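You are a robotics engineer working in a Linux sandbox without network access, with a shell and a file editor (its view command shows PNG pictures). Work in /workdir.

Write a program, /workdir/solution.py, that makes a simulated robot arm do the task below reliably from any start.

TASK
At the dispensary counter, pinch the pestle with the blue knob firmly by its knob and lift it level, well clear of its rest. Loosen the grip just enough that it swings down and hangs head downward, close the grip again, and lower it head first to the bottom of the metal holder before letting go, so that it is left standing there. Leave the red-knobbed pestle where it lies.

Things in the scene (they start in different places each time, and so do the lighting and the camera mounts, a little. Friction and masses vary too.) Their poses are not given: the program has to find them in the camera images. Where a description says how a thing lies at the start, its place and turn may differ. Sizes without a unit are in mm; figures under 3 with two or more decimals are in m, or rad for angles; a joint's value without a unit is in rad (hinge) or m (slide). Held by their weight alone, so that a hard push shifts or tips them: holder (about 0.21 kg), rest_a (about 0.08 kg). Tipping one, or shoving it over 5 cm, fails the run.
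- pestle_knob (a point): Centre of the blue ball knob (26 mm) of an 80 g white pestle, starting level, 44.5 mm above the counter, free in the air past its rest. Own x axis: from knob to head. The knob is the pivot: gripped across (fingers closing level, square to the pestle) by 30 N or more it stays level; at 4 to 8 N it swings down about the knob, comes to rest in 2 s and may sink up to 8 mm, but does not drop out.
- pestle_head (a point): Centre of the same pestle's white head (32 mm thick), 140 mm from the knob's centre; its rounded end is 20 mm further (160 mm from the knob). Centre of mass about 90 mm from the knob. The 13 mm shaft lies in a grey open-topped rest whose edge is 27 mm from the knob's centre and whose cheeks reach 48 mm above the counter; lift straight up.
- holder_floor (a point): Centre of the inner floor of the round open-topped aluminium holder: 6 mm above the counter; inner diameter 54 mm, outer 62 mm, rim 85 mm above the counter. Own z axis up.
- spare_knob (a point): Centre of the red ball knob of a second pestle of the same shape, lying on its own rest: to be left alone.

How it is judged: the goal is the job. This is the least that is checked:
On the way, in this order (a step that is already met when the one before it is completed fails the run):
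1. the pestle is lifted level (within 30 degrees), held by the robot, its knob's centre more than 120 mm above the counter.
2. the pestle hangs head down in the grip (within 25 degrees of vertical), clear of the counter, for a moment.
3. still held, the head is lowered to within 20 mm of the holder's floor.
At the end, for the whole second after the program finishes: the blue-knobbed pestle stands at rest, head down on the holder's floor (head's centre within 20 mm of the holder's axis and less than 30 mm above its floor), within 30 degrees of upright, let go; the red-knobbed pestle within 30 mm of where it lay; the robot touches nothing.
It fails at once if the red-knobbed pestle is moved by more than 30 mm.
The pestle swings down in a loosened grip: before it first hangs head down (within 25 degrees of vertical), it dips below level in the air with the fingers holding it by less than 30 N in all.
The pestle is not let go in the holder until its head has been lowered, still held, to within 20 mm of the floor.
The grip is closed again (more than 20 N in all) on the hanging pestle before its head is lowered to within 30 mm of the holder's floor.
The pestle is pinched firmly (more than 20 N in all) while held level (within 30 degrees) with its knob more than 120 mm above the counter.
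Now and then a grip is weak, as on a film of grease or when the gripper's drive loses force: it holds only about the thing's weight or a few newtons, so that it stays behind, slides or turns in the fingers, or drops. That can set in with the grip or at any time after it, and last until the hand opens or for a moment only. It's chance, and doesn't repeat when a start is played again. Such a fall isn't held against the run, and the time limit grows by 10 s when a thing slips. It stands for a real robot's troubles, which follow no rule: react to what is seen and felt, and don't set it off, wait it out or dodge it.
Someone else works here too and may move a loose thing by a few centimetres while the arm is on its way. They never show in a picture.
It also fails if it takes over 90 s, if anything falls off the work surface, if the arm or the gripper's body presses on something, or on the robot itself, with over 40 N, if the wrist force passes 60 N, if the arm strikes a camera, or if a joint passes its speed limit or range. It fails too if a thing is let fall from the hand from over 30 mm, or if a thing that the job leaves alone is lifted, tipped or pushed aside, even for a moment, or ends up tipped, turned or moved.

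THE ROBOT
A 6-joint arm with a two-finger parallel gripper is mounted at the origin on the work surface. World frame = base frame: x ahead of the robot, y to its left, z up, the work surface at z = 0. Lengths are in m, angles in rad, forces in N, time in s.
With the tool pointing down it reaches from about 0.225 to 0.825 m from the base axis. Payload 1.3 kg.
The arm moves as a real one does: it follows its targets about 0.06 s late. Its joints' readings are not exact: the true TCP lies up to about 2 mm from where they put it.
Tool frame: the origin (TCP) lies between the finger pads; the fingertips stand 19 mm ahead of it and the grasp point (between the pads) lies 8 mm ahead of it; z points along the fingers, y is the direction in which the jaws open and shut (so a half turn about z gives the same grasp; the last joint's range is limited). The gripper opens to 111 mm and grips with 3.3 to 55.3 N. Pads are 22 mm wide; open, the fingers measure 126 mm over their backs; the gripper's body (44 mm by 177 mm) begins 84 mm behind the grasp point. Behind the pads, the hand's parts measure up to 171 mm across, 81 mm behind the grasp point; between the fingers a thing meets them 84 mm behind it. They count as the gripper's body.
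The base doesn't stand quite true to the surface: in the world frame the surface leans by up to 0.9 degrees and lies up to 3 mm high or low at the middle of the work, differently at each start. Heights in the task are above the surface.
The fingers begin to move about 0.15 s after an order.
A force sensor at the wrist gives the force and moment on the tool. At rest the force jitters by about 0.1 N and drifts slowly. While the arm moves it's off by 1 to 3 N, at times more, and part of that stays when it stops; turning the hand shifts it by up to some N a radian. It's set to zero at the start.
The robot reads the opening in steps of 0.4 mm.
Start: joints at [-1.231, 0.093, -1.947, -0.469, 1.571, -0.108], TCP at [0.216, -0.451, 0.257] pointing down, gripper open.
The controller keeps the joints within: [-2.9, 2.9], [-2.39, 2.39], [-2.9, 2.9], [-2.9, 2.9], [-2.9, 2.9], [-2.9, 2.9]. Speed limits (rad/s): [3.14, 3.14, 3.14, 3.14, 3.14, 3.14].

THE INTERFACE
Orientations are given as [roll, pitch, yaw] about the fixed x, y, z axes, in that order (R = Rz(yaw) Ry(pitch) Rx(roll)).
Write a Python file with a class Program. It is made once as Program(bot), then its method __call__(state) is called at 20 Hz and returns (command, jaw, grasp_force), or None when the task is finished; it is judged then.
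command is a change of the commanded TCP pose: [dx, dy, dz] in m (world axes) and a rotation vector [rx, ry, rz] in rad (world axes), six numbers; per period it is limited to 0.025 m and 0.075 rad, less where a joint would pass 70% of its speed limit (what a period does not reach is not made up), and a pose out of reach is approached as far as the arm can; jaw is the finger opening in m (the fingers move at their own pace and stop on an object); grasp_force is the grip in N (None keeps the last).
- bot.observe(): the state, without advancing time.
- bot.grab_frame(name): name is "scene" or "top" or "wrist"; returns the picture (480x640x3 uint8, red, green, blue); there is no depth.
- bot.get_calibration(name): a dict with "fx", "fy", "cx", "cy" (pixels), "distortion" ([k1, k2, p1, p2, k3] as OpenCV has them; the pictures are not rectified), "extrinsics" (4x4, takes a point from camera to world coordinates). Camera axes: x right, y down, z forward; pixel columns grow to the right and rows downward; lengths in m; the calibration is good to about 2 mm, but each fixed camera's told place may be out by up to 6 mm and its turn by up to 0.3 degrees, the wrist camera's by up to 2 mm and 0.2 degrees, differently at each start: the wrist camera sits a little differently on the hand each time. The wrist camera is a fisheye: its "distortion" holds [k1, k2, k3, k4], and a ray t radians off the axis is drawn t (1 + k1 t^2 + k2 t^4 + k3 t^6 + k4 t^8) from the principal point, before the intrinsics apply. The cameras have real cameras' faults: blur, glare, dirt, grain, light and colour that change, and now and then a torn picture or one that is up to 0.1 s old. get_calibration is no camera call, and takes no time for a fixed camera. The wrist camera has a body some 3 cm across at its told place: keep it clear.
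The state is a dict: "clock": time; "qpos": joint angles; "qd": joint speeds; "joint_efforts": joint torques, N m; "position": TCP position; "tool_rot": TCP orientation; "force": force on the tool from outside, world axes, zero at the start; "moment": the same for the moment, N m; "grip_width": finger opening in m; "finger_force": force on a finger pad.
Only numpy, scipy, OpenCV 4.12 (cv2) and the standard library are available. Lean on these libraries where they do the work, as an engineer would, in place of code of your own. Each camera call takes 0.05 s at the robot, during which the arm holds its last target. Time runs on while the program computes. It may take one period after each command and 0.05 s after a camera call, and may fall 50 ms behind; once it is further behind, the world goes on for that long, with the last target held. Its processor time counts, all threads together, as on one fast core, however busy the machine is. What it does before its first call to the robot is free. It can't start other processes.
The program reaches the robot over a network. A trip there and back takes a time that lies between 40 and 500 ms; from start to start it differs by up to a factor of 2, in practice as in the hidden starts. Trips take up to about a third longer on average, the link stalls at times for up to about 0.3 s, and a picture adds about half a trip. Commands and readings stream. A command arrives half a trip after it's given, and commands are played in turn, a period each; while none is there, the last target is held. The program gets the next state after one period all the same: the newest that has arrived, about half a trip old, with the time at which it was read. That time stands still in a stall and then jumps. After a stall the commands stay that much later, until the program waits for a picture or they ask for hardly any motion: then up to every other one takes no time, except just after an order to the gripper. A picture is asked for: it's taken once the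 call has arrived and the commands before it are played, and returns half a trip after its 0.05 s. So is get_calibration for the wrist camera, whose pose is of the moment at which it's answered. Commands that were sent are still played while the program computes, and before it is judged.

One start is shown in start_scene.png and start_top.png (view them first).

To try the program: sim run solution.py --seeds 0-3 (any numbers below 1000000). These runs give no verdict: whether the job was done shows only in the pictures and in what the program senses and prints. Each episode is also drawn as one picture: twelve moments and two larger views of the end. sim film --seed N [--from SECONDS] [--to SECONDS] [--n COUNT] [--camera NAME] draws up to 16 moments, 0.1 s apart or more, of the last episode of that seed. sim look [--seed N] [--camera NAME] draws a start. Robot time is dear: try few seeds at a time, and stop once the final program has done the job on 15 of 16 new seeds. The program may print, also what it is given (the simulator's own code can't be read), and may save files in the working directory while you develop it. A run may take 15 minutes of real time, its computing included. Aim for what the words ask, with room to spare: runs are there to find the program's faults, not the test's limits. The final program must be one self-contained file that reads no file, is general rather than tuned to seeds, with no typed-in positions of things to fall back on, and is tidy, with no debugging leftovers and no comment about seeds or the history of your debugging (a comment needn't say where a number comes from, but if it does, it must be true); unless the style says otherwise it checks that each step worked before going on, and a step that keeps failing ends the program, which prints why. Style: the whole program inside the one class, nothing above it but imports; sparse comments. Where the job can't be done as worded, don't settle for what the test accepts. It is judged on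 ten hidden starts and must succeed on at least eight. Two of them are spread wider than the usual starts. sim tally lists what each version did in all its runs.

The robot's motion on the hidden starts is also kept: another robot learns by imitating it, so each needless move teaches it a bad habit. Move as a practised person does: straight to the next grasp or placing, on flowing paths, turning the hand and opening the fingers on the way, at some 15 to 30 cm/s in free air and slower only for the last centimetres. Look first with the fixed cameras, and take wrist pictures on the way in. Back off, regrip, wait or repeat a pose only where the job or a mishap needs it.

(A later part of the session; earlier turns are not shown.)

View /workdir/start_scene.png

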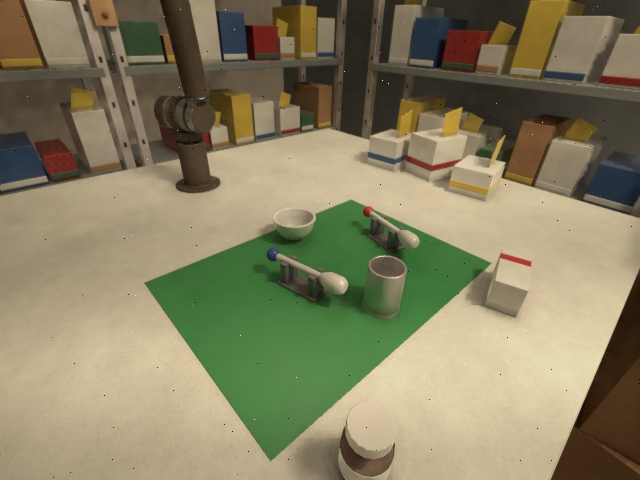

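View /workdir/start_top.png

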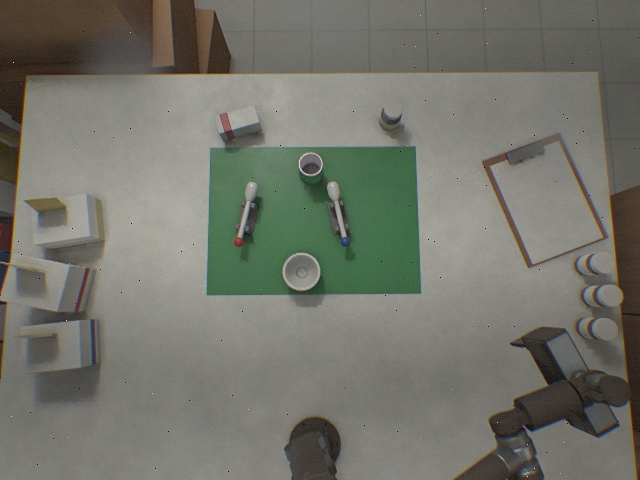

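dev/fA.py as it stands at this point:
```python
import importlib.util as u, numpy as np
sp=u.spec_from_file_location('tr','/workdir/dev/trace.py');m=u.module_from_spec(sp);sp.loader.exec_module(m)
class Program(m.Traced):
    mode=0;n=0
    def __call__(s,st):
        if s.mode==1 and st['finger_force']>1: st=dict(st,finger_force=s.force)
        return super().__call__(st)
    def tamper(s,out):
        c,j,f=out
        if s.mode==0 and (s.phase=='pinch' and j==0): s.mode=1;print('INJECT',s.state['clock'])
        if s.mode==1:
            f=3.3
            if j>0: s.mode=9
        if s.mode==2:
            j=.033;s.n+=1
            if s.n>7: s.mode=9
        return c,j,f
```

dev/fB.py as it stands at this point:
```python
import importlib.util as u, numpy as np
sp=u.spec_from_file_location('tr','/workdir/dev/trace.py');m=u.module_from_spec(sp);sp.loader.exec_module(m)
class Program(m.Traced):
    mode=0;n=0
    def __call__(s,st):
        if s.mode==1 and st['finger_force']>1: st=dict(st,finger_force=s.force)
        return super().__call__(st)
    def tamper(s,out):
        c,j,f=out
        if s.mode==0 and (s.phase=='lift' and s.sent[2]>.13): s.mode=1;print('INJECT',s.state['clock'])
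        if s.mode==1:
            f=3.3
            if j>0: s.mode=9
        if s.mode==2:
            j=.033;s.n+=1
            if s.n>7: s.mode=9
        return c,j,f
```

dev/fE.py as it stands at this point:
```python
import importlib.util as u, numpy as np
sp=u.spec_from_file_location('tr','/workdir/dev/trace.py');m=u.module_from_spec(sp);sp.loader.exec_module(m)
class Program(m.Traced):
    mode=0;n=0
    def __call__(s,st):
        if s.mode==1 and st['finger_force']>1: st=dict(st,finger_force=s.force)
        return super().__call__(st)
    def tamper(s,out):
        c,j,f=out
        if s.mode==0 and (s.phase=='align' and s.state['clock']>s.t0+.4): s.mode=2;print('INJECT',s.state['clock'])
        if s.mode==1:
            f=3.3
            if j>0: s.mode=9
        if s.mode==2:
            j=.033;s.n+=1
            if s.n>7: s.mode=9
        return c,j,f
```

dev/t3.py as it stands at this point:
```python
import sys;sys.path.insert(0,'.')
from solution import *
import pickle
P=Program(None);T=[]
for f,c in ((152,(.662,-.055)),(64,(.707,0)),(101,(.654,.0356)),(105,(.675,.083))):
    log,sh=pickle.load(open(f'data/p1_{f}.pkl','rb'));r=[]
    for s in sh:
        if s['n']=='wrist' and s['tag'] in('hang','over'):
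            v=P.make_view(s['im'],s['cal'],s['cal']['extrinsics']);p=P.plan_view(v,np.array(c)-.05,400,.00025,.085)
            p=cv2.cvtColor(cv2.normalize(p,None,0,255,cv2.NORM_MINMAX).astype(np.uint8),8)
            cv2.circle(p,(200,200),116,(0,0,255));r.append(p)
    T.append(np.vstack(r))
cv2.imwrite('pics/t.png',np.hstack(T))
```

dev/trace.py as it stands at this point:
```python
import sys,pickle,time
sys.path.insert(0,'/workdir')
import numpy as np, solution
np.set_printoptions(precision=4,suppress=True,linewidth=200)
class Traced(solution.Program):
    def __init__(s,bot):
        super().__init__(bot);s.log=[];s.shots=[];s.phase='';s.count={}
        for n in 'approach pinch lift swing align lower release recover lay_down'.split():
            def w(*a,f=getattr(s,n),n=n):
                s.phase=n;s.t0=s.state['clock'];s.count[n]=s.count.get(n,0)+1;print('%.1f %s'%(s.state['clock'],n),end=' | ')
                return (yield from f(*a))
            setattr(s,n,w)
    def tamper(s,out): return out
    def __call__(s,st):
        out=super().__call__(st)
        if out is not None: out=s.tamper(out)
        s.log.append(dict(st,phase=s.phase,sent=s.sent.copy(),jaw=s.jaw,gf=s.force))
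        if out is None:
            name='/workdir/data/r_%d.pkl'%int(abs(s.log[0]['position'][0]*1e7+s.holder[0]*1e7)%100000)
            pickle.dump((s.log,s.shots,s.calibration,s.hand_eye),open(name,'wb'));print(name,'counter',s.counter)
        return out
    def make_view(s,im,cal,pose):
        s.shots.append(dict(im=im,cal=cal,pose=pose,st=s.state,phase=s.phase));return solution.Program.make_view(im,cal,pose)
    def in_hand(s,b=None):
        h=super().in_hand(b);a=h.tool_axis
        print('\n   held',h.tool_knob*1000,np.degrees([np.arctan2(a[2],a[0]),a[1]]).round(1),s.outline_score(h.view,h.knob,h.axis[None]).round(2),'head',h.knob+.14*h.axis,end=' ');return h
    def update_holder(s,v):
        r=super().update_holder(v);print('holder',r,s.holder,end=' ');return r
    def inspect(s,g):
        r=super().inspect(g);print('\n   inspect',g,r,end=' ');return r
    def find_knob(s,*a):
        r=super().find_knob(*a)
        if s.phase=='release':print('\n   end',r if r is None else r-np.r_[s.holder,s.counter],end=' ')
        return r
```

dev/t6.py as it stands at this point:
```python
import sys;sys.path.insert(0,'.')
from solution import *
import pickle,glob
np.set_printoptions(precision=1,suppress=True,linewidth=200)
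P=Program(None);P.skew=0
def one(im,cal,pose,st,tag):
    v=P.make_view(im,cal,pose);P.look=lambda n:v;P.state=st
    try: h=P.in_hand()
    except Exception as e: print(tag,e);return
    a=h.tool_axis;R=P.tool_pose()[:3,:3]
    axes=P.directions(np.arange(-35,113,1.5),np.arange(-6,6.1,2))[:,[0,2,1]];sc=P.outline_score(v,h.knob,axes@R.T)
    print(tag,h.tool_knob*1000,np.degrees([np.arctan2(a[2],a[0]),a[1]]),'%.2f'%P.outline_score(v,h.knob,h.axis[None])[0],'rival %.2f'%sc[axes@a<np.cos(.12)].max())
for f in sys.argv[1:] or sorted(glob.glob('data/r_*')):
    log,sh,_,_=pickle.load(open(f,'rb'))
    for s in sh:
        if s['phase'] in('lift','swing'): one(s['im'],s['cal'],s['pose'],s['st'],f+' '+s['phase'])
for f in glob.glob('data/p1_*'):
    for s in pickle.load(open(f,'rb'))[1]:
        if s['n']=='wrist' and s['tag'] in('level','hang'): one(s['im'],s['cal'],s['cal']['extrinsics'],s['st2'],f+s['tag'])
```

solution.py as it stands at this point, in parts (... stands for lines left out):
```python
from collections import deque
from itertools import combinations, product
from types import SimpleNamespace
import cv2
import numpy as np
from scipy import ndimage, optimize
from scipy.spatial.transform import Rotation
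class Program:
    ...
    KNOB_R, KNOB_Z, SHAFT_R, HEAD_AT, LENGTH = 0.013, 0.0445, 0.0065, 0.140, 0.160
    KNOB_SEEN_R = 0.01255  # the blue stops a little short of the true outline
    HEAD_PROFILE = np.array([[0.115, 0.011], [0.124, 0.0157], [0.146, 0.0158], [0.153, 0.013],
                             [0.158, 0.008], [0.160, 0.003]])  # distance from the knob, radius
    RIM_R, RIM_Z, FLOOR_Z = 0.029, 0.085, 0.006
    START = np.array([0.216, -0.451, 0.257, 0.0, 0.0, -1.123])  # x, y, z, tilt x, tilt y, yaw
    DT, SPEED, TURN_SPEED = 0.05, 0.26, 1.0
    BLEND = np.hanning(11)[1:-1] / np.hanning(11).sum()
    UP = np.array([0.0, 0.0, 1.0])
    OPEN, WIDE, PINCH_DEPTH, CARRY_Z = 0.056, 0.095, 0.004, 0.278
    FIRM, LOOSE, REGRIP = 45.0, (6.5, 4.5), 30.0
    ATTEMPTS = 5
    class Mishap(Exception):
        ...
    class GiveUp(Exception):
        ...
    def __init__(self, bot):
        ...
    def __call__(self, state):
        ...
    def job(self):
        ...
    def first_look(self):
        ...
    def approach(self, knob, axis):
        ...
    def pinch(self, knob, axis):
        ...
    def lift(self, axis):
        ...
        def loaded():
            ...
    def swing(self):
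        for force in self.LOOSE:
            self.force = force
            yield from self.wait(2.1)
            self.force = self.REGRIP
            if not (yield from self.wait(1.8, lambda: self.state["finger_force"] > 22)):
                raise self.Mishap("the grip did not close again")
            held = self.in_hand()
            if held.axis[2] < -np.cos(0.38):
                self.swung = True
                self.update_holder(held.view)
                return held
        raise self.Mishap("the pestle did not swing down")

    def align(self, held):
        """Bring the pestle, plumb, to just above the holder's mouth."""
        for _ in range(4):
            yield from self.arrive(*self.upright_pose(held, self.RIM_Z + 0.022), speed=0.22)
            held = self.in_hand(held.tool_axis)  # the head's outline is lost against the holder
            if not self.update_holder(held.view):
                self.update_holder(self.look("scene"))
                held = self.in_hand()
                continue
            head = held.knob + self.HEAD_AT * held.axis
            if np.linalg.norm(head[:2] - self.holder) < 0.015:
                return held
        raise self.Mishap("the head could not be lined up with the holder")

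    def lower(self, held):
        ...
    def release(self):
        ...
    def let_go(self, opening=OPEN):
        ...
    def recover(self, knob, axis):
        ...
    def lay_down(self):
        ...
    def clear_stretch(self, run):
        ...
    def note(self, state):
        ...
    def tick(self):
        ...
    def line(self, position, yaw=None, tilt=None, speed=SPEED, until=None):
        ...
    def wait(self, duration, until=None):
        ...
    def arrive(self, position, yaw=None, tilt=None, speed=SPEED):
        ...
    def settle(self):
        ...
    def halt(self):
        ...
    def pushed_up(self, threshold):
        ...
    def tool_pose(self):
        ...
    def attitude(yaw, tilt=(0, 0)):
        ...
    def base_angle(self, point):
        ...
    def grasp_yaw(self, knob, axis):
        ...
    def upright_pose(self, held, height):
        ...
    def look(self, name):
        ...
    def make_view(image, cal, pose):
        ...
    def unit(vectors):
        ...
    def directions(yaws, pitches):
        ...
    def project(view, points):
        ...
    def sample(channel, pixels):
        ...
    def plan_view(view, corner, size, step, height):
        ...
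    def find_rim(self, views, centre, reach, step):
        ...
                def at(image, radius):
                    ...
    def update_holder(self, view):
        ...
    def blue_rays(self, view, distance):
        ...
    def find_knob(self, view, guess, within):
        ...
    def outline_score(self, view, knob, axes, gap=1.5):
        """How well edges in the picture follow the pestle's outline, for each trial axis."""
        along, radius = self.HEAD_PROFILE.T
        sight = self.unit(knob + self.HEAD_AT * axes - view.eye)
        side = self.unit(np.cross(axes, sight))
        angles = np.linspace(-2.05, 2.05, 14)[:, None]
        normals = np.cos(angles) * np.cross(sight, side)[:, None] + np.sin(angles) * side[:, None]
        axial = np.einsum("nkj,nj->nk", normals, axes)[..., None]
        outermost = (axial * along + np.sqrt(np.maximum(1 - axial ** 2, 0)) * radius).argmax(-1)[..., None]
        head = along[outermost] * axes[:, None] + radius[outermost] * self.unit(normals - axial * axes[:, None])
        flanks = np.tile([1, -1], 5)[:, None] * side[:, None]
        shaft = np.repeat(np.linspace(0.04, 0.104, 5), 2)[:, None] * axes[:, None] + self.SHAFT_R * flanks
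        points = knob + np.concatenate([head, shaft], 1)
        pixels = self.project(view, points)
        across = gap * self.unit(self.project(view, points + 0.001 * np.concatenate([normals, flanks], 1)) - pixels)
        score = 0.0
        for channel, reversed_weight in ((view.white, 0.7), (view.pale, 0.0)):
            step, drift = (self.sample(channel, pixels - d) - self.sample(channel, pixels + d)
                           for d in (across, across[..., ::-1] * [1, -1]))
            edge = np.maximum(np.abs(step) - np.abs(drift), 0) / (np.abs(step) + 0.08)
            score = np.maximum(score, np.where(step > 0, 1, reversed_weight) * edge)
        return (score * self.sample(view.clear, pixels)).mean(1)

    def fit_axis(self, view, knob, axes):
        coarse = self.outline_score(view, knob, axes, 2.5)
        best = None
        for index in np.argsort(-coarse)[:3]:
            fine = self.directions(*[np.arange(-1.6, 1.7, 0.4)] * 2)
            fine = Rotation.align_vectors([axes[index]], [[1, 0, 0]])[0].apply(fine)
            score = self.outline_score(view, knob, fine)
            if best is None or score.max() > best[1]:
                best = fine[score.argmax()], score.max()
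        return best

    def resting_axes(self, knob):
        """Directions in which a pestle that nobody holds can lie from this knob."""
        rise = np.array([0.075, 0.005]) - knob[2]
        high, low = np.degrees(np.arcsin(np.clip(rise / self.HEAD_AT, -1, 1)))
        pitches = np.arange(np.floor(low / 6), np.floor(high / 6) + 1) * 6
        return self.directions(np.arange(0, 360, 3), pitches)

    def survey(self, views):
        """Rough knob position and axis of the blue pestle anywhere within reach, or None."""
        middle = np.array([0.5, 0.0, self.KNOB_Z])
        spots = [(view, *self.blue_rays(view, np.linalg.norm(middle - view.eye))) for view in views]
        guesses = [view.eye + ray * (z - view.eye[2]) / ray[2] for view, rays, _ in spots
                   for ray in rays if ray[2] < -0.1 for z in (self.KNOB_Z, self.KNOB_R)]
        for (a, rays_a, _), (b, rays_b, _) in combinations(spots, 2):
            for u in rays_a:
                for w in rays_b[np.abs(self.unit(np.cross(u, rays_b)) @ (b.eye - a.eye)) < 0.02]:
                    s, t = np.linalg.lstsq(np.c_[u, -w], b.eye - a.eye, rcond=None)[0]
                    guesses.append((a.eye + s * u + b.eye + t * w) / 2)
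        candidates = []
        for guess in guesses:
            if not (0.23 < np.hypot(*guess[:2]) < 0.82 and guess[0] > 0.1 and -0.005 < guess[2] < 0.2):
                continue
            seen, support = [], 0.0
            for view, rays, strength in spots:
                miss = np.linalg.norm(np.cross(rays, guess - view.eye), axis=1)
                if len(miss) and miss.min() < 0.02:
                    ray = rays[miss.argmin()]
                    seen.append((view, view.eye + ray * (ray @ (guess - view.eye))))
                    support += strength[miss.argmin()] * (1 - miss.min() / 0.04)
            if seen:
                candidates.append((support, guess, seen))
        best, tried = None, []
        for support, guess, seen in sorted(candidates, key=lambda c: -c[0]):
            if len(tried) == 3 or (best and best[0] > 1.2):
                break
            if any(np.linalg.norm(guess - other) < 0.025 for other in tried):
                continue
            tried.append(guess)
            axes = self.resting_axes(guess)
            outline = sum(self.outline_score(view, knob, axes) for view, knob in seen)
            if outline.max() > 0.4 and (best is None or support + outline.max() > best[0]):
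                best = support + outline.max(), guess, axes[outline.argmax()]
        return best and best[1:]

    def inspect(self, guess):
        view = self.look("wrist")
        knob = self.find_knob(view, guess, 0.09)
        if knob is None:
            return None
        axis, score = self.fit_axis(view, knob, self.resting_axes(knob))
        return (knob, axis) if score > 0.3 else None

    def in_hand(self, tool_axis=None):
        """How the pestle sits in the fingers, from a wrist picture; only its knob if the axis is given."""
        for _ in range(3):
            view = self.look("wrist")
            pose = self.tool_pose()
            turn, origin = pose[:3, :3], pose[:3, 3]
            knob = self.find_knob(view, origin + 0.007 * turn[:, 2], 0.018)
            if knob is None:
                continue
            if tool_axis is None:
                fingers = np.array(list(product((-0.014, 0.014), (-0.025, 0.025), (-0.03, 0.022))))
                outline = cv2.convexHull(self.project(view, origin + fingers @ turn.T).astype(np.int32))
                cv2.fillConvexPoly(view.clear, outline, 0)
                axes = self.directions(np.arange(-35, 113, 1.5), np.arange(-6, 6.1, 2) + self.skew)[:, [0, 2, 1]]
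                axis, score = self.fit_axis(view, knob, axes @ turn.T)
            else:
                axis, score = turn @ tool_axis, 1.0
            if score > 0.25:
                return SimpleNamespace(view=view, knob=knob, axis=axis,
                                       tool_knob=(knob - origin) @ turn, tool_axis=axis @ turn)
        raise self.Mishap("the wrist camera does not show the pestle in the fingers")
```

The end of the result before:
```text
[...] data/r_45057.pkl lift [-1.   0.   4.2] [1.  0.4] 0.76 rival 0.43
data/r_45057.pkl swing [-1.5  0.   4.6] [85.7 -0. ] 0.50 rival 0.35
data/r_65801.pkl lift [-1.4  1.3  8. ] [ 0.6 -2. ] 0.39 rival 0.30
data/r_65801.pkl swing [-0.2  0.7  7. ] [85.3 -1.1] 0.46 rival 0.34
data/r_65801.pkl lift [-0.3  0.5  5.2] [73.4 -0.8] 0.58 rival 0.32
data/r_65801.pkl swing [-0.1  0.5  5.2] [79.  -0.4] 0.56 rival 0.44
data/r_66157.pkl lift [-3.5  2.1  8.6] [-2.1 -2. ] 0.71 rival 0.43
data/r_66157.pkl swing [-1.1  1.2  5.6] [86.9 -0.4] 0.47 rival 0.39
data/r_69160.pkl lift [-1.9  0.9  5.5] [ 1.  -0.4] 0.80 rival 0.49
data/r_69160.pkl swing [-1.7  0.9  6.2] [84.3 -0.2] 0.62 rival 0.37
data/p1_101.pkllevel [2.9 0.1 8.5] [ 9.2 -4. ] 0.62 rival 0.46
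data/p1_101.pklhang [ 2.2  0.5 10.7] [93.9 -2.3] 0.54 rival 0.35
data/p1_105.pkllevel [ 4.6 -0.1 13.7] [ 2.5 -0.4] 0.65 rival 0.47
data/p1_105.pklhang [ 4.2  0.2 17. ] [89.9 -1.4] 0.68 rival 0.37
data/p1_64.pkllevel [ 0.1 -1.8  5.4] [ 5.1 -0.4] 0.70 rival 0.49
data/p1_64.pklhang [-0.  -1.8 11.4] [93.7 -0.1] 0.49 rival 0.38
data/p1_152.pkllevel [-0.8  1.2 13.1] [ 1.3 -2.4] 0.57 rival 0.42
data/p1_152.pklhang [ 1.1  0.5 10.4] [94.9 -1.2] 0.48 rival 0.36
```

```bash
cd /workdir; cat > dev/t7.py <<'E'
import sys;sys.path.insert(0,'.')
from solution import *
import pickle,glob
P=Program(None);P.skew=0;T=[]
for f in ('3116','66157','45057','22686'):
    log,sh,_,_=pickle.load(open(f'data/r_{f}.pkl','rb'))
    s=[s for s in sh if s['phase']=='swing'][0]
    v=P.make_view(s['im'],s['cal'],s['pose']);P.look=lambda n:v;P.state=s['st'];h=P.in_hand();R=P.tool_pose()[:3,:3]
    ps=np.arange(60,110,.5);ss=np.arange(-8,8.1,.5)
    sc=P.outline_score(v,h.knob,P.directions(ps,ss)[:,[0,2,1]]@R.T).reshape(len(ss),-1).T
    im=s['im'].copy();im[v.clear<1]//=2
    T.append(np.vstack([cv2.resize(im[170:330,260:420],(480,480),interpolation=cv2.INTER_CUBIC),cv2.applyColorMap(cv2.resize((sc*400).clip(0,255).astype(np.uint8),(480,480),interpolation=0),2)[...,::-1]]))
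cv2.imwrite('pics/t.png',np.hstack(T)[...,::-1])
E
python3 dev/t7.py
```

View /workdir/pics/t.png

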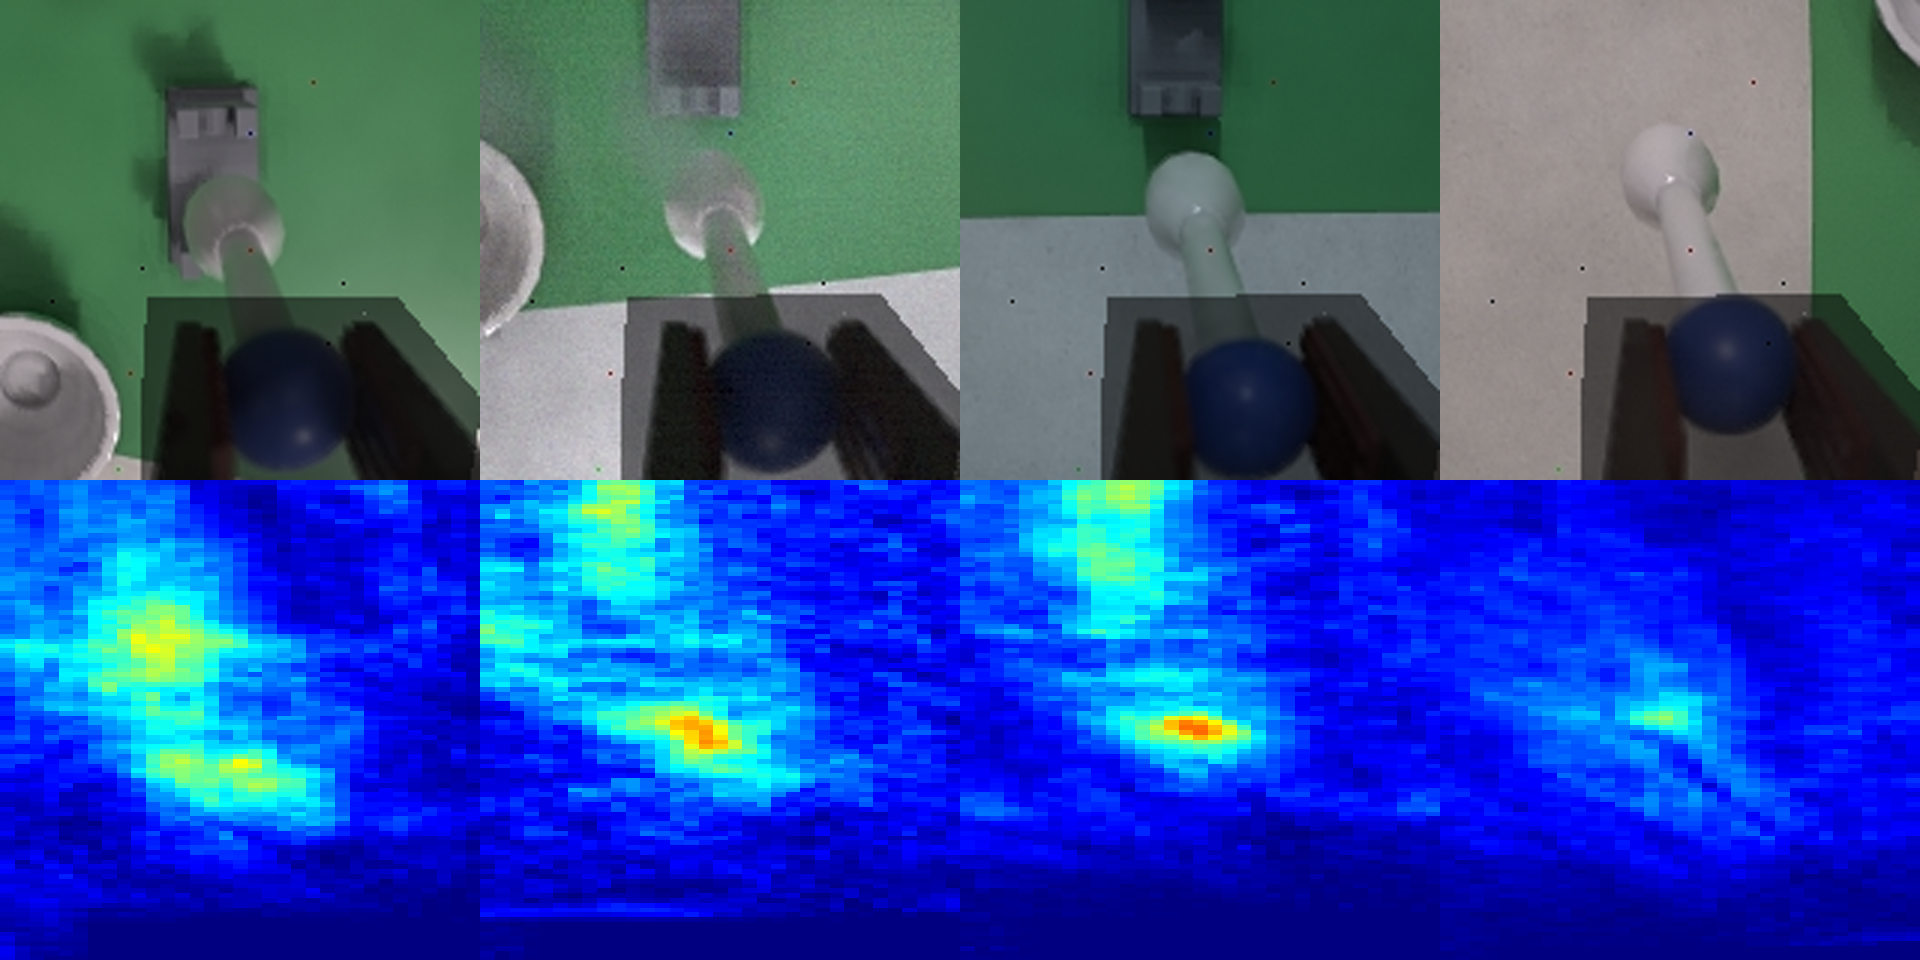

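```bash
cd /workdir; cat > dev/t8.py <<'E'
import sys,pickle,glob,itertools,numpy as np
src=open('solution.py').read()
cases=[]
for f in sorted(glob.glob('data/r_*')):
    for s in pickle.load(open(f,'rb'))[1]:
        if s['phase']=='swing': cases.append((s['im'],s['cal'],s['pose'],s['st'],89.1 if '3116' in f else 79 if 33>s['st']['clock']>31 and '65801' in f else 85.5))
for f,t in ((101,94),(105,90),(64,94),(152,95)):
    for s in pickle.load(open(f'data/p1_{f}.pkl','rb'))[1]:
        if s['n']=='wrist' and s['tag']=='hang': cases.append((s['im'],s['cal'],s['cal']['extrinsics'],s['st2'],t))
for dw,eps,gap,norm in itertools.product((1,2,3),(.04,.08),(1.,1.5),(0,1)):
    t=src.replace("- np.abs(drift)",f"- {dw}*np.abs(drift)").replace("+ 0.08)\n            score",f"+ {eps})\n            score").replace("gap=1.5",f"gap={gap}").replace("(-0.014, 0.014), (-0.025, 0.025), (-0.03, 0.022)","(-0.0125, 0.0125), (-0.025, 0.025), (-0.03, 0.02)")
    if norm:t=t.replace("return (score * self.sample(view.clear, pixels)).mean(1)","c=self.sample(view.clear, pixels);return (score*c).sum(1)/np.maximum(c.sum(1),18)")
    g={};exec(t,g);P=g['Program'](None);P.skew=0;out=[]
    for im,cal,pose,st,tr in cases:
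        v=P.make_view(im,cal,pose);P.look=lambda n:v;P.state=st;P.fit_axis=lambda v,k,a:(a[0],1);h=P.in_hand();R=P.tool_pose()[:3,:3]
        ps=np.arange(55,110,.5);ss=np.arange(-5,5.1,.5)
        sc=P.outline_score(v,h.knob,P.directions(ps,ss)[:,[0,2,1]]@R.T).reshape(len(ss),-1).max(0)
        out.append((sc[abs(ps-tr)<2].max(),sc[abs(ps-tr)>4].max()))
    o=np.array(out);print(dw,eps,gap,norm,'min true %.2f'%o[:,0].min(),np.sort(o[:,0]/o[:,1]).round(2)[:8])
E
python3 dev/t8.py
```

```text
1 0.04 1.0 0 min true 0.39 [1.04 1.22 1.3  1.31 1.37 1.39 1.51 1.53]
1 0.04 1.0 1 min true 0.39 [1.19 1.27 1.3  1.45 1.49 1.62 1.65 1.74]
1 0.04 1.5 0 min true 0.44 [0.93 1.17 1.26 1.28 1.3  1.31 1.37 1.43]
1 0.04 1.5 1 min true 0.44 [1.07 1.26 1.27 1.34 1.44 1.61 1.62 1.63]
1 0.08 1.0 0 min true 0.29 [1.06 1.3  1.33 1.38 1.41 1.42 1.62 1.67]
1 0.08 1.0 1 min true 0.29 [1.21 1.33 1.36 1.47 1.55 1.6  1.75 1.82]
1 0.08 1.5 0 min true 0.34 [0.95 1.24 1.29 1.3  1.35 1.37 1.52 1.55]
1 0.08 1.5 1 min true 0.34 [1.09 1.29 1.37 1.37 1.48 1.71 1.75 1.76]
2 0.04 1.0 0 min true 0.29 [1.17 1.36 1.5  1.55 1.57 1.59 1.75 1.79]
2 0.04 1.0 1 min true 0.29 [1.3  1.34 1.43 1.55 1.66 1.91 1.94 1.95]
2 0.04 1.5 0 min true 0.33 [1.06 1.31 1.36 1.43 1.57 1.59 1.6  1.63]
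2 0.04 1.5 1 min true 0.33 [1.21 1.28 1.48 1.49 1.59 1.78 1.78 1.91]
2 0.08 1.0 0 min true 0.22 [1.24 1.36 1.62 1.64 1.64 1.69 1.87 1.98]
2 0.08 1.0 1 min true 0.22 [1.31 1.42 1.55 1.6  1.71 2.04 2.04 2.13]
2 0.08 1.5 0 min true 0.25 [1.12 1.35 1.48 1.49 1.62 1.72 1.76 1.77]
2 0.08 1.5 1 min true 0.25 [1.27 1.3  1.55 1.6  1.63 1.92 1.98 2.06]
3 0.04 1.0 0 min true 0.24 [1.16 1.29 1.45 1.55 1.65 1.75 1.9  2.07]
3 0.04 1.0 1 min true 0.24 [1.23 1.33 1.45 1.72 1.81 1.97 2.03 2.07]
3 0.04 1.5 0 min true 0.26 [1.08 1.28 1.47 1.49 1.56 1.56 1.75 1.76]
3 0.04 1.5 1 min true 0.26 [1.22 1.24 1.47 1.55 1.7  1.91 1.91 1.92]
3 0.08 1.0 0 min true 0.17 [1.24 1.27 1.48 1.71 1.73 1.86 2.15 2.31]
3 0.08 1.0 1 min true 0.17 [1.21 1.39 1.42 1.78 1.99 2.12 2.19 2.34]
3 0.08 1.5 0 min true 0.20 [1.16 1.28 1.52 1.53 1.7  1.74 1.96 1.99]
3 0.08 1.5 1 min true 0.20 [1.23 1.33 1.46 1.6  1.85 2.13 2.17 2.18]
```

```bash
cd /workdir; python3 - <<'E'
s=open('solution.py').read()
def rep(a,b):
    global s
    assert s.count(a)==1,a
    s=s.replace(a,b)
rep("- np.abs(drift), 0) / (np.abs(step) + 0.08)","- 2 * np.abs(drift), 0) / (np.abs(step) + 0.05)")
rep("gap=1.5","gap=1.1")
rep("(-0.014, 0.014), (-0.025, 0.025), (-0.03, 0.022)","(-0.0125, 0.0125), (-0.025, 0.025), (-0.03, 0.02)")
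rep("        return (score * self.sample(view.clear, pixels)).mean(1)","""        clear = self.sample(view.clear, pixels)
        return (score * clear).sum(1) / np.maximum(clear.sum(1), 0.75 * clear.shape[1])""")
a=s.index("    def fit_axis");b=s.index("    def resting_axes")
s=s[:a]+'''    def fit_axis(self, view, knob, axes, hanging=False):
        def rate(trials, gap):
            off_plumb = np.clip((np.arccos(np.clip(-trials[:, 2], -1, 1)) - 0.1) / 0.2, 0, 1)
            return self.outline_score(view, knob, trials, gap) * (1 - 0.3 * hanging * off_plumb)

        spread = self.directions(*[np.arange(-1.2, 1.3, 0.4)] * 2)
        fine = np.vstack([Rotation.align_vectors([axis], [[1, 0, 0]])[0].apply(spread)
                          for axis in axes[np.argsort(-rate(axes, 2.0))[:12]]])
        score = rate(fine, 1.1)
        return fine[score.argmax()], score.max()

'''+s[b:]
rep("def outline_score(self, view, knob, axes, gap=1.1)","def outline_score(self, view, knob, axes, gap)")
rep("self.outline_score(view, knob, axes) for","self.outline_score(view, knob, axes, 1.5) for")
rep("outline.max() > 0.4","outline.max() > 0.33")
rep("best[0] > 1.2","best[0] > 1.1")
rep("if score > 0.3 else","if score > 0.2 else")
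rep("if score > 0.25:","if score > 0.16:")
rep("def in_hand(self, tool_axis=None)","def in_hand(self, hanging=False, tool_axis=None)")
rep("axes @ turn.T)","axes @ turn.T, hanging)")
rep("self.in_hand(held.tool_axis)","self.in_hand(tool_axis=held.tool_axis)")
assert s.count("held = self.in_hand()")==2
s=s.replace("held = self.in_hand()","held = self.in_hand(hanging=True)")
open('solution.py','w').write(s)
E
sed -i 's/def in_hand(s,b=None)/def in_hand(s,**k)/; s/super().in_hand(b)/super().in_hand(**k)/; s/h.axis\[None\])/h.axis[None],1.1)/' dev/trace.py
sed -i "s/h=P.in_hand()/h=P.in_hand(hanging='swing' in tag or 'hang' in tag)/; s/axes@R.T)/axes@R.T,1.1)/; s/h.axis\[None\])/h.axis[None],1.1)/" dev/t6.py
cat >> dev/t6.py <<'E'
np.set_printoptions(precision=3)
for f in sorted(glob.glob('data/r_*')):
    log,sh,_,_=pickle.load(open(f,'rb'))
    V=lambda s:P.make_view(s['im'],s['cal'],s['pose'])
    k=P.survey([V(sh[0]),V(sh[1])]);print(f,k,[P.outline_score(V(s),k[0],k[1][None],1.5) for s in sh[:1]])
    for s in sh:
        if s['phase']=='approach':
            v=V(s);P.look=lambda n:v;r=P.inspect(s['st']['position']-[0,0,.07]);print('    ',r,r and P.outline_score(v,r[0],r[1][None],1.1))
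E
python3 dev/t6.py
```

```text
data/r_21747.pkl lift [-0.4  0.5  5.2] [ 1.8 -2.4] 0.43 rival 0.31
data/r_21747.pkl swing [ 0.7 -0.   4.6] [84.9 -0.9] 0.69 rival 0.31
data/r_22686.pkl lift [0.2 0.8 5.1] [94.3  0.1] 0.42 rival 0.19
data/r_22686.pkl lift [4.5 1.  9.2] [ 0.6 -2. ] 0.40 rival 0.31
data/r_22686.pkl swing [ 4.5  1.1 11.1] [84.4 -0.7] 0.29 rival 0.16
data/r_22686.pkl lift [-2.   0.9  9.9] [ 1.4 -1.2] 0.78 rival 0.46
data/r_22686.pkl swing [-1.8  0.9 10.7] [85.1 -0.2] 0.67 rival 0.19
data/r_3116.pkl lift [-0.1 -0.5  4. ] [34.   0.4] 0.69 rival 0.39
data/r_3116.pkl lift [ 0.4 -0.3  1.6] [16.8 -0. ] 0.65 rival 0.37
data/r_3116.pkl swing [ 2.  -0.7  0.3] [89.1  0.1] 0.43 rival 0.28
data/r_3445.pkl lift [ 1.5 -1.6  3.5] [4.8 0.4] 0.48 rival 0.37
data/r_3445.pkl lift [ 0.8 -1.  10.6] [-0.2  0.8] 0.73 rival 0.40
data/r_3445.pkl swing [ 1.5 -1.  11.4] [85.3 -0.1] 0.59 rival 0.24
data/r_45057.pkl lift [-1.   0.   4.2] [1.  0.4] 0.72 rival 0.39
data/r_45057.pkl swing [-1.5  0.   4.6] [85.7 -0.4] 0.53 rival 0.25
data/r_65801.pkl lift [-1.4  1.3  8. ] [ 0.6 -2. ] 0.36 rival 0.28
data/r_65801.pkl swing [-0.2  0.7  7. ] [85.  -1.1] 0.44 rival 0.24
data/r_65801.pkl lift [-0.3  0.5  5.2] [73.3 -1.2] 0.54 rival 0.32
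data/r_65801.pkl swing [-0.1  0.5  5.2] [79.  -0.4] 0.53 rival 0.35
data/r_66157.pkl lift [-3.5  2.1  8.6] [-2. -2.] 0.67 rival 0.37
data/r_66157.pkl swing [-1.1  1.2  5.6] [86.5 -0.4] 0.46 rival 0.25
data/r_69160.pkl lift [-1.9  0.9  5.5] [ 1.7 -0.4] 0.74 rival 0.47
data/r_69160.pkl swing [-1.7  0.9  6.2] [84.3 -0.5] 0.64 rival 0.24
data/p1_101.pkllevel [2.9 0.1 8.5] [ 8.2 -4. ] 0.58 rival 0.42
data/p1_101.pklhang [ 2.2  0.5 10.7] [94.4 -1.9] 0.61 rival 0.22
data/p1_105.pkllevel [ 4.6 -0.1 13.7] [3.6 0. ] 0.58 rival 0.42
data/p1_105.pklhang [ 4.2  0.2 17. ] [89.9 -1.4] 0.64 rival 0.28
data/p1_64.pkllevel [ 0.1 -1.8  5.4] [ 5.2 -0.4] 0.65 rival 0.43
data/p1_64.pklhang [-0.  -1.8 11.4] [94.8  0.3] 0.59 rival 0.25
data/p1_152.pkllevel [-0.8  1.2 13.1] [ 1.4 -2.4] 0.53 rival 0.40
data/p1_152.pklhang [ 1.1  0.5 10.4] [94.4 -1.3] 0.61 rival 0.28
data/r_21747.pkl (array([ 0.519, -0.234,  0.055]), array([ 0.928, -0.356,  0.105])) [array([0.344])]
     (array([ 0.524, -0.239,  0.046]), array([ 0.915, -0.385, -0.119])) [0.48]
data/r_22686.pkl (array([0.428, 0.152, 0.044]), array([0.988, 0.156, 0.   ])) [array([0.745])]
     (array([0.42 , 0.151, 0.045]), array([ 0.994,  0.111, -0.021])) [0.741]
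     (array([ 0.295, -0.095,  0.01 ]), array([0.052, 0.993, 0.105])) [0.433]
     (array([ 0.461, -0.163,  0.015]), array([0.891, 0.454, 0.021])) [0.8]
data/r_3116.pkl (array([ 0.48 , -0.122,  0.042]), array([0.966, 0.259, 0.   ])) [array([0.537])]
     (array([ 0.479, -0.117,  0.045]), array([0.973, 0.228, 0.021])) [0.74]
     (array([ 0.529, -0.105,  0.053]), array([ 0.955,  0.189, -0.229])) [0.772]
     (array([ 0.527, -0.105,  0.052]), array([ 0.957,  0.196, -0.215])) [0.77]
data/r_3445.pkl (array([ 0.561, -0.133,  0.047]), array([1., 0., 0.])) [array([0.778])]
     (array([ 0.56 , -0.135,  0.043]), array([ 1.   , -0.007, -0.014])) [0.744]
     (array([ 0.385, -0.12 ,  0.011]), array([ 0.998, -0.052,  0.021])) [0.79]
data/r_45057.pkl (array([0.393, 0.161, 0.054]), array([1., 0., 0.])) [array([0.728])]
     (array([0.391, 0.166, 0.045]), array([ 1.   , -0.021,  0.   ])) [0.748]
data/r_65801.pkl (array([ 0.365, -0.216,  0.042]), array([ 0.626, -0.773, -0.105])) [array([0.426])]
     (array([ 0.369, -0.214,  0.04 ]), array([ 0.679, -0.734,  0.021])) [0.443]
     (array([0.584, 0.119, 0.158]), array([ 0.295,  0.009, -0.955])) [0.514]
data/r_66157.pkl (array([ 0.429, -0.134,  0.052]), array([ 0.995, -0.105,  0.   ])) [array([0.732])]
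     (array([ 0.431, -0.134,  0.047]), array([ 0.994, -0.111,  0.007])) [0.692]
data/r_69160.pkl (array([0.411, 0.116, 0.044]), array([ 0.978, -0.208,  0.   ])) [array([0.702])]
     (array([0.414, 0.114, 0.046]), array([ 0.979, -0.201, -0.014])) [0.748]
```

```bash
cd /workdir; python3 - <<'E'
s=open('solution.py').read()
def rep(a,b):
    global s
    assert s.count(a)==1,a
    s=s.replace(a,b)
rep("outline.max() > 0.33","outline.max() > 0.22")
rep("""        return (knob, axis) if score""","""        if abs(axis[2]) < 0.14:  # one view from above cannot tell so slight a slope from level
            axis = self.unit(axis * [1, 1, 0])
        return (knob, axis) if score""")
open('solution.py','w').write(s)
E
sim run dev/fA.py --seeds 12; sim run dev/fB.py --seeds 13; sim run dev/fE.py --seeds 14-15
```

```text
seed 12: ran (52.22 s, 0.05 s of it while the program computed)
  peaks (forces smoothed over 0.04 s; joint_speed as a share of its limit): {'wrist_N': 12.22, 'joint_speed': 0.63}
  printed:
    1.2 approach | 
       inspect [0.3932 0.2233 0.0445] (array([0.3907, 0.2256, 0.0438]), array([ 0.9573, -0.289 , -0.    ])) 5.3 pinch | INJECT 6.4917
    7.2 lift | 
       held [ 3.5286 -0.0748  5.1584] [19.4  2.8] [0.76] head [0.5187 0.1802 0.0348] 9.3 s: the pestle turned in the fingers as it left its place
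    9.3 recover | 11.3 approach | 
       inspect [0.3907 0.2256 0.0441] (array([0.3971, 0.2264, 0.0477]), array([ 0.9409, -0.3387, -0.    ])) 12.6 pinch | 14.5 lift | 
       held [-15.8615   5.5212  35.7926] [24.7  4.4] [0.51] head [ 0.4963  0.1738 -0.004 ] 16.6 s: the pestle turned in the fingers as it left its place
    16.6 recover | 18.5 approach | 
       inspect [0.3971 0.2264 0.0477] (array([0.398 , 0.2287, 0.0471]), array([ 0.9336, -0.3584, -0.    ])) 19.7 pinch | 21.6 lift | 
       held [-17.243    5.7314  38.1714] [23.5  4.3] [0.49] head [0.4958 0.1741 0.1841] 24.8 s: the pestle did not stay level
    24.8 recover | 25.1 lay_down | 31.9 approach | 
       inspect [0.2966 0.0448 0.0126] (array([0.2943, 0.037 , 0.0084]), array([-0.0209,  0.9998, -0.    ])) 33.2 pinch | 35.4 lift | 
       held [ 5.7195 -0.0286 10.6994] [ 0.2 -2.4] [0.42] head [0.2852 0.1829 0.2664] 38.8 swing | 
       held [ 6.1496 -0.1778 10.8442] [85.3 -0.9] [0.4] head [0.2922 0.0555 0.1281] holder True [ 0.6386 -0.102 ] 41.8 align | 
       held [ 6.8458 -0.3793  9.3778] [85.3 -0.9] [0.28] head [ 0.639  -0.1004  0.1283] holder True [ 0.639  -0.0992] 44.7 lower | 47.3 release | 
       end [-0.0274 -0.0337  0.1629] 
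       end [-0.0265 -0.0324  0.1634] 
       end [-0.0267 -0.0322  0.1639] The pestle stands in the holder.
    /workdir/data/r_66679.pkl counter -0.00036819153161760446
seed 12 drawn, picture: /workdir/pics/film_21_12.png
1 run
seed 13: ran (45.74 s, 0.49 s of it while the program computed)
  peaks (forces smoothed over 0.04 s; joint_speed as a share of its limit): {'wrist_N': 3.62, 'joint_speed': 0.25}; upsets: ['holder was moved 32 mm at 4.0 s']
  printed:
    1.4 approach | 
       inspect [ 0.5711 -0.1516  0.0489] None 
       inspect [ 0.5711 -0.1516  0.0489] None 
       inspect [ 0.5711 -0.1516  0.0489] None 
       inspect [ 0.5711 -0.1516  0.0489] None 7.8 s: the wrist camera does not find the pestle lying still under the hand
    7.8 recover | 11.3 approach | 
       inspect [ 0.5595 -0.1563  0.0423] None 
       inspect [ 0.5595 -0.1563  0.0423] None 
       inspect [ 0.5595 -0.1563  0.0423] None 
       inspect [ 0.5595 -0.1563  0.0423] None 15.9 s: the wrist camera does not find the pestle lying still under the hand
    15.9 recover | 19.4 approach | 
       inspect [ 0.5592 -0.1562  0.0421] None 
       inspect [ 0.5592 -0.1562  0.0421] None 
       inspect [ 0.5592 -0.1562  0.0421] None 
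       inspect [ 0.5592 -0.1562  0.0421] None 24.3 s: the wrist camera does not find the pestle lying still under the hand
    24.3 recover | 27.8 approach | 
       inspect [ 0.5602 -0.1565  0.0429] None 
       inspect [ 0.5602 -0.1565  0.0429] None 
       inspect [ 0.5602 -0.1565  0.0429] None 
       inspect [ 0.5602 -0.1565  0.0429] None 32.3 s: the wrist camera does not find the pestle lying still under the hand
    32.3 recover | 35.8 approach | 
       inspect [ 0.56   -0.1566  0.0428] None 
       inspect [ 0.56   -0.1566  0.0428] None 
       inspect [ 0.56   -0.1566  0.0428] None 
       inspect [ 0.56   -0.1566  0.0428] None 40.7 s: the wrist camera does not find the pestle lying still under the hand
    40.7 recover | Giving up: 5 attempts failed, the last because the wrist camera does not find the pestle lying still under the hand
    /workdir/data/r_32780.pkl counter None
seed 13 drawn, picture: /workdir/pics/film_22_13.png
1 run
seed 14: ran (37.88 s, 0.07 s of it while the program computed)
  peaks (forces smoothed over 0.04 s; joint_speed as a share of its limit): {'wrist_N': 10.69, 'joint_speed': 0.37}
  printed:
    1.1 approach | 
       inspect [0.431  0.0877 0.046 ] (array([0.4342, 0.0839, 0.0446]), array([0.8763, 0.4818, 0.    ])) 4.8 pinch | 6.7 lift | 
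       held [-1.4836  1.1853  8.9263] [-0.1 -0.8] [0.69] head [0.5554 0.1517 0.2696] 9.8 swing | 
       held [-1.0682  1.1322  9.3903] [84.3 -0.7] [0.69] head [0.446  0.0897 0.1302] holder True [ 0.6877 -0.0163] 12.8 align | INJECT 13.1833
    14.2 s: the knob slipped out of the fingers
    14.2 recover | 17.8 approach | 
       inspect [ 0.661  -0.0868  0.0164] (array([ 0.6618, -0.0856,  0.0054]), array([-0.6311,  0.7757,  0.    ])) 20.7 pinch | 22.7 lift | 
       held [-4.0465  0.9301 13.4301] [-1.7 -0.8] [0.72] head [0.5755 0.0195 0.2688] 26.0 swing | 
       held [-0.5731  0.1022  9.4388] [84.8 -0.3] [0.65] head [ 0.6544 -0.0758  0.1301] holder True [ 0.6927 -0.0145] 29.2 align | 
       held [-0.6762  0.2657  9.6271] [84.8 -0.3] [0.28] head [ 0.6932 -0.018   0.1281] holder True [ 0.6915 -0.0188] 30.7 lower | 33.6 release | 
       end [ 0.0061 -0.0331  0.1636] 
       end [ 0.0065 -0.0335  0.1635] The pestle stands in the holder.
    /workdir/data/r_76167.pkl counter 7.261290082577476e-05
seed 15: ran (35.3 s, 0.08 s of it while the program computed)
  peaks (forces smoothed over 0.04 s; joint_speed as a share of its limit): {'wrist_N': 10.55, 'joint_speed': 0.34}
  printed:
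    1.0 approach | 
       inspect [ 0.4553 -0.2303  0.0384] (array([ 0.4579, -0.2305,  0.0415]), array([ 0.6845, -0.729 , -0.    ])) 3.6 pinch | 5.5 lift | 
       held [-1.8083 -0.7126 12.6477] [0.6 0.3] [0.44] head [ 0.5528 -0.3307  0.2626] 8.8 swing | 
       held [-0.6651 -1.2726 10.8805] [85.3 -0.4] [0.71] head [ 0.4676 -0.2368  0.1269] holder True [ 0.6019 -0.0169] 11.8 align | INJECT 12.225
    13.2 s: the knob slipped out of the fingers
    13.2 recover | 16.2 approach | 
       inspect [0.5477 0.0348 0.0104] (array([0.5494, 0.0291, 0.0069]), array([-0.1702, -0.9854,  0.    ])) 17.9 pinch | 20.0 lift | 
       held [-3.5437  0.1461 22.3063] [-1.3 -0.8] [0.71] head [ 0.5282 -0.1053  0.2576] 23.2 swing | 
       held [ 2.3338 -1.8631 13.7472] [87.6 -0.1] [0.67] head [0.5505 0.0204 0.1235] holder True [ 0.5995 -0.017 ] 26.1 align | 
       held [ 2.8907 -2.2016 12.2201] [87.6 -0.1] [0.41] head [ 0.6    -0.0187  0.1275] holder True [ 0.6004 -0.0171] 27.9 lower | 30.8 release | 
       end [-0.0232  0.0401  0.159 ] 
       end [-0.0227  0.0409  0.1591] 
       end [-0.0226  0.0409  0.1597] The pestle stands in the holder.
    /workdir/data/r_85629.pkl counter -0.0014782078288154178
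seed 14 drawn, picture: /workdir/pics/film_24_14.png
seed 15 drawn, picture: /workdir/pics/film_24_15.png
2 run
```

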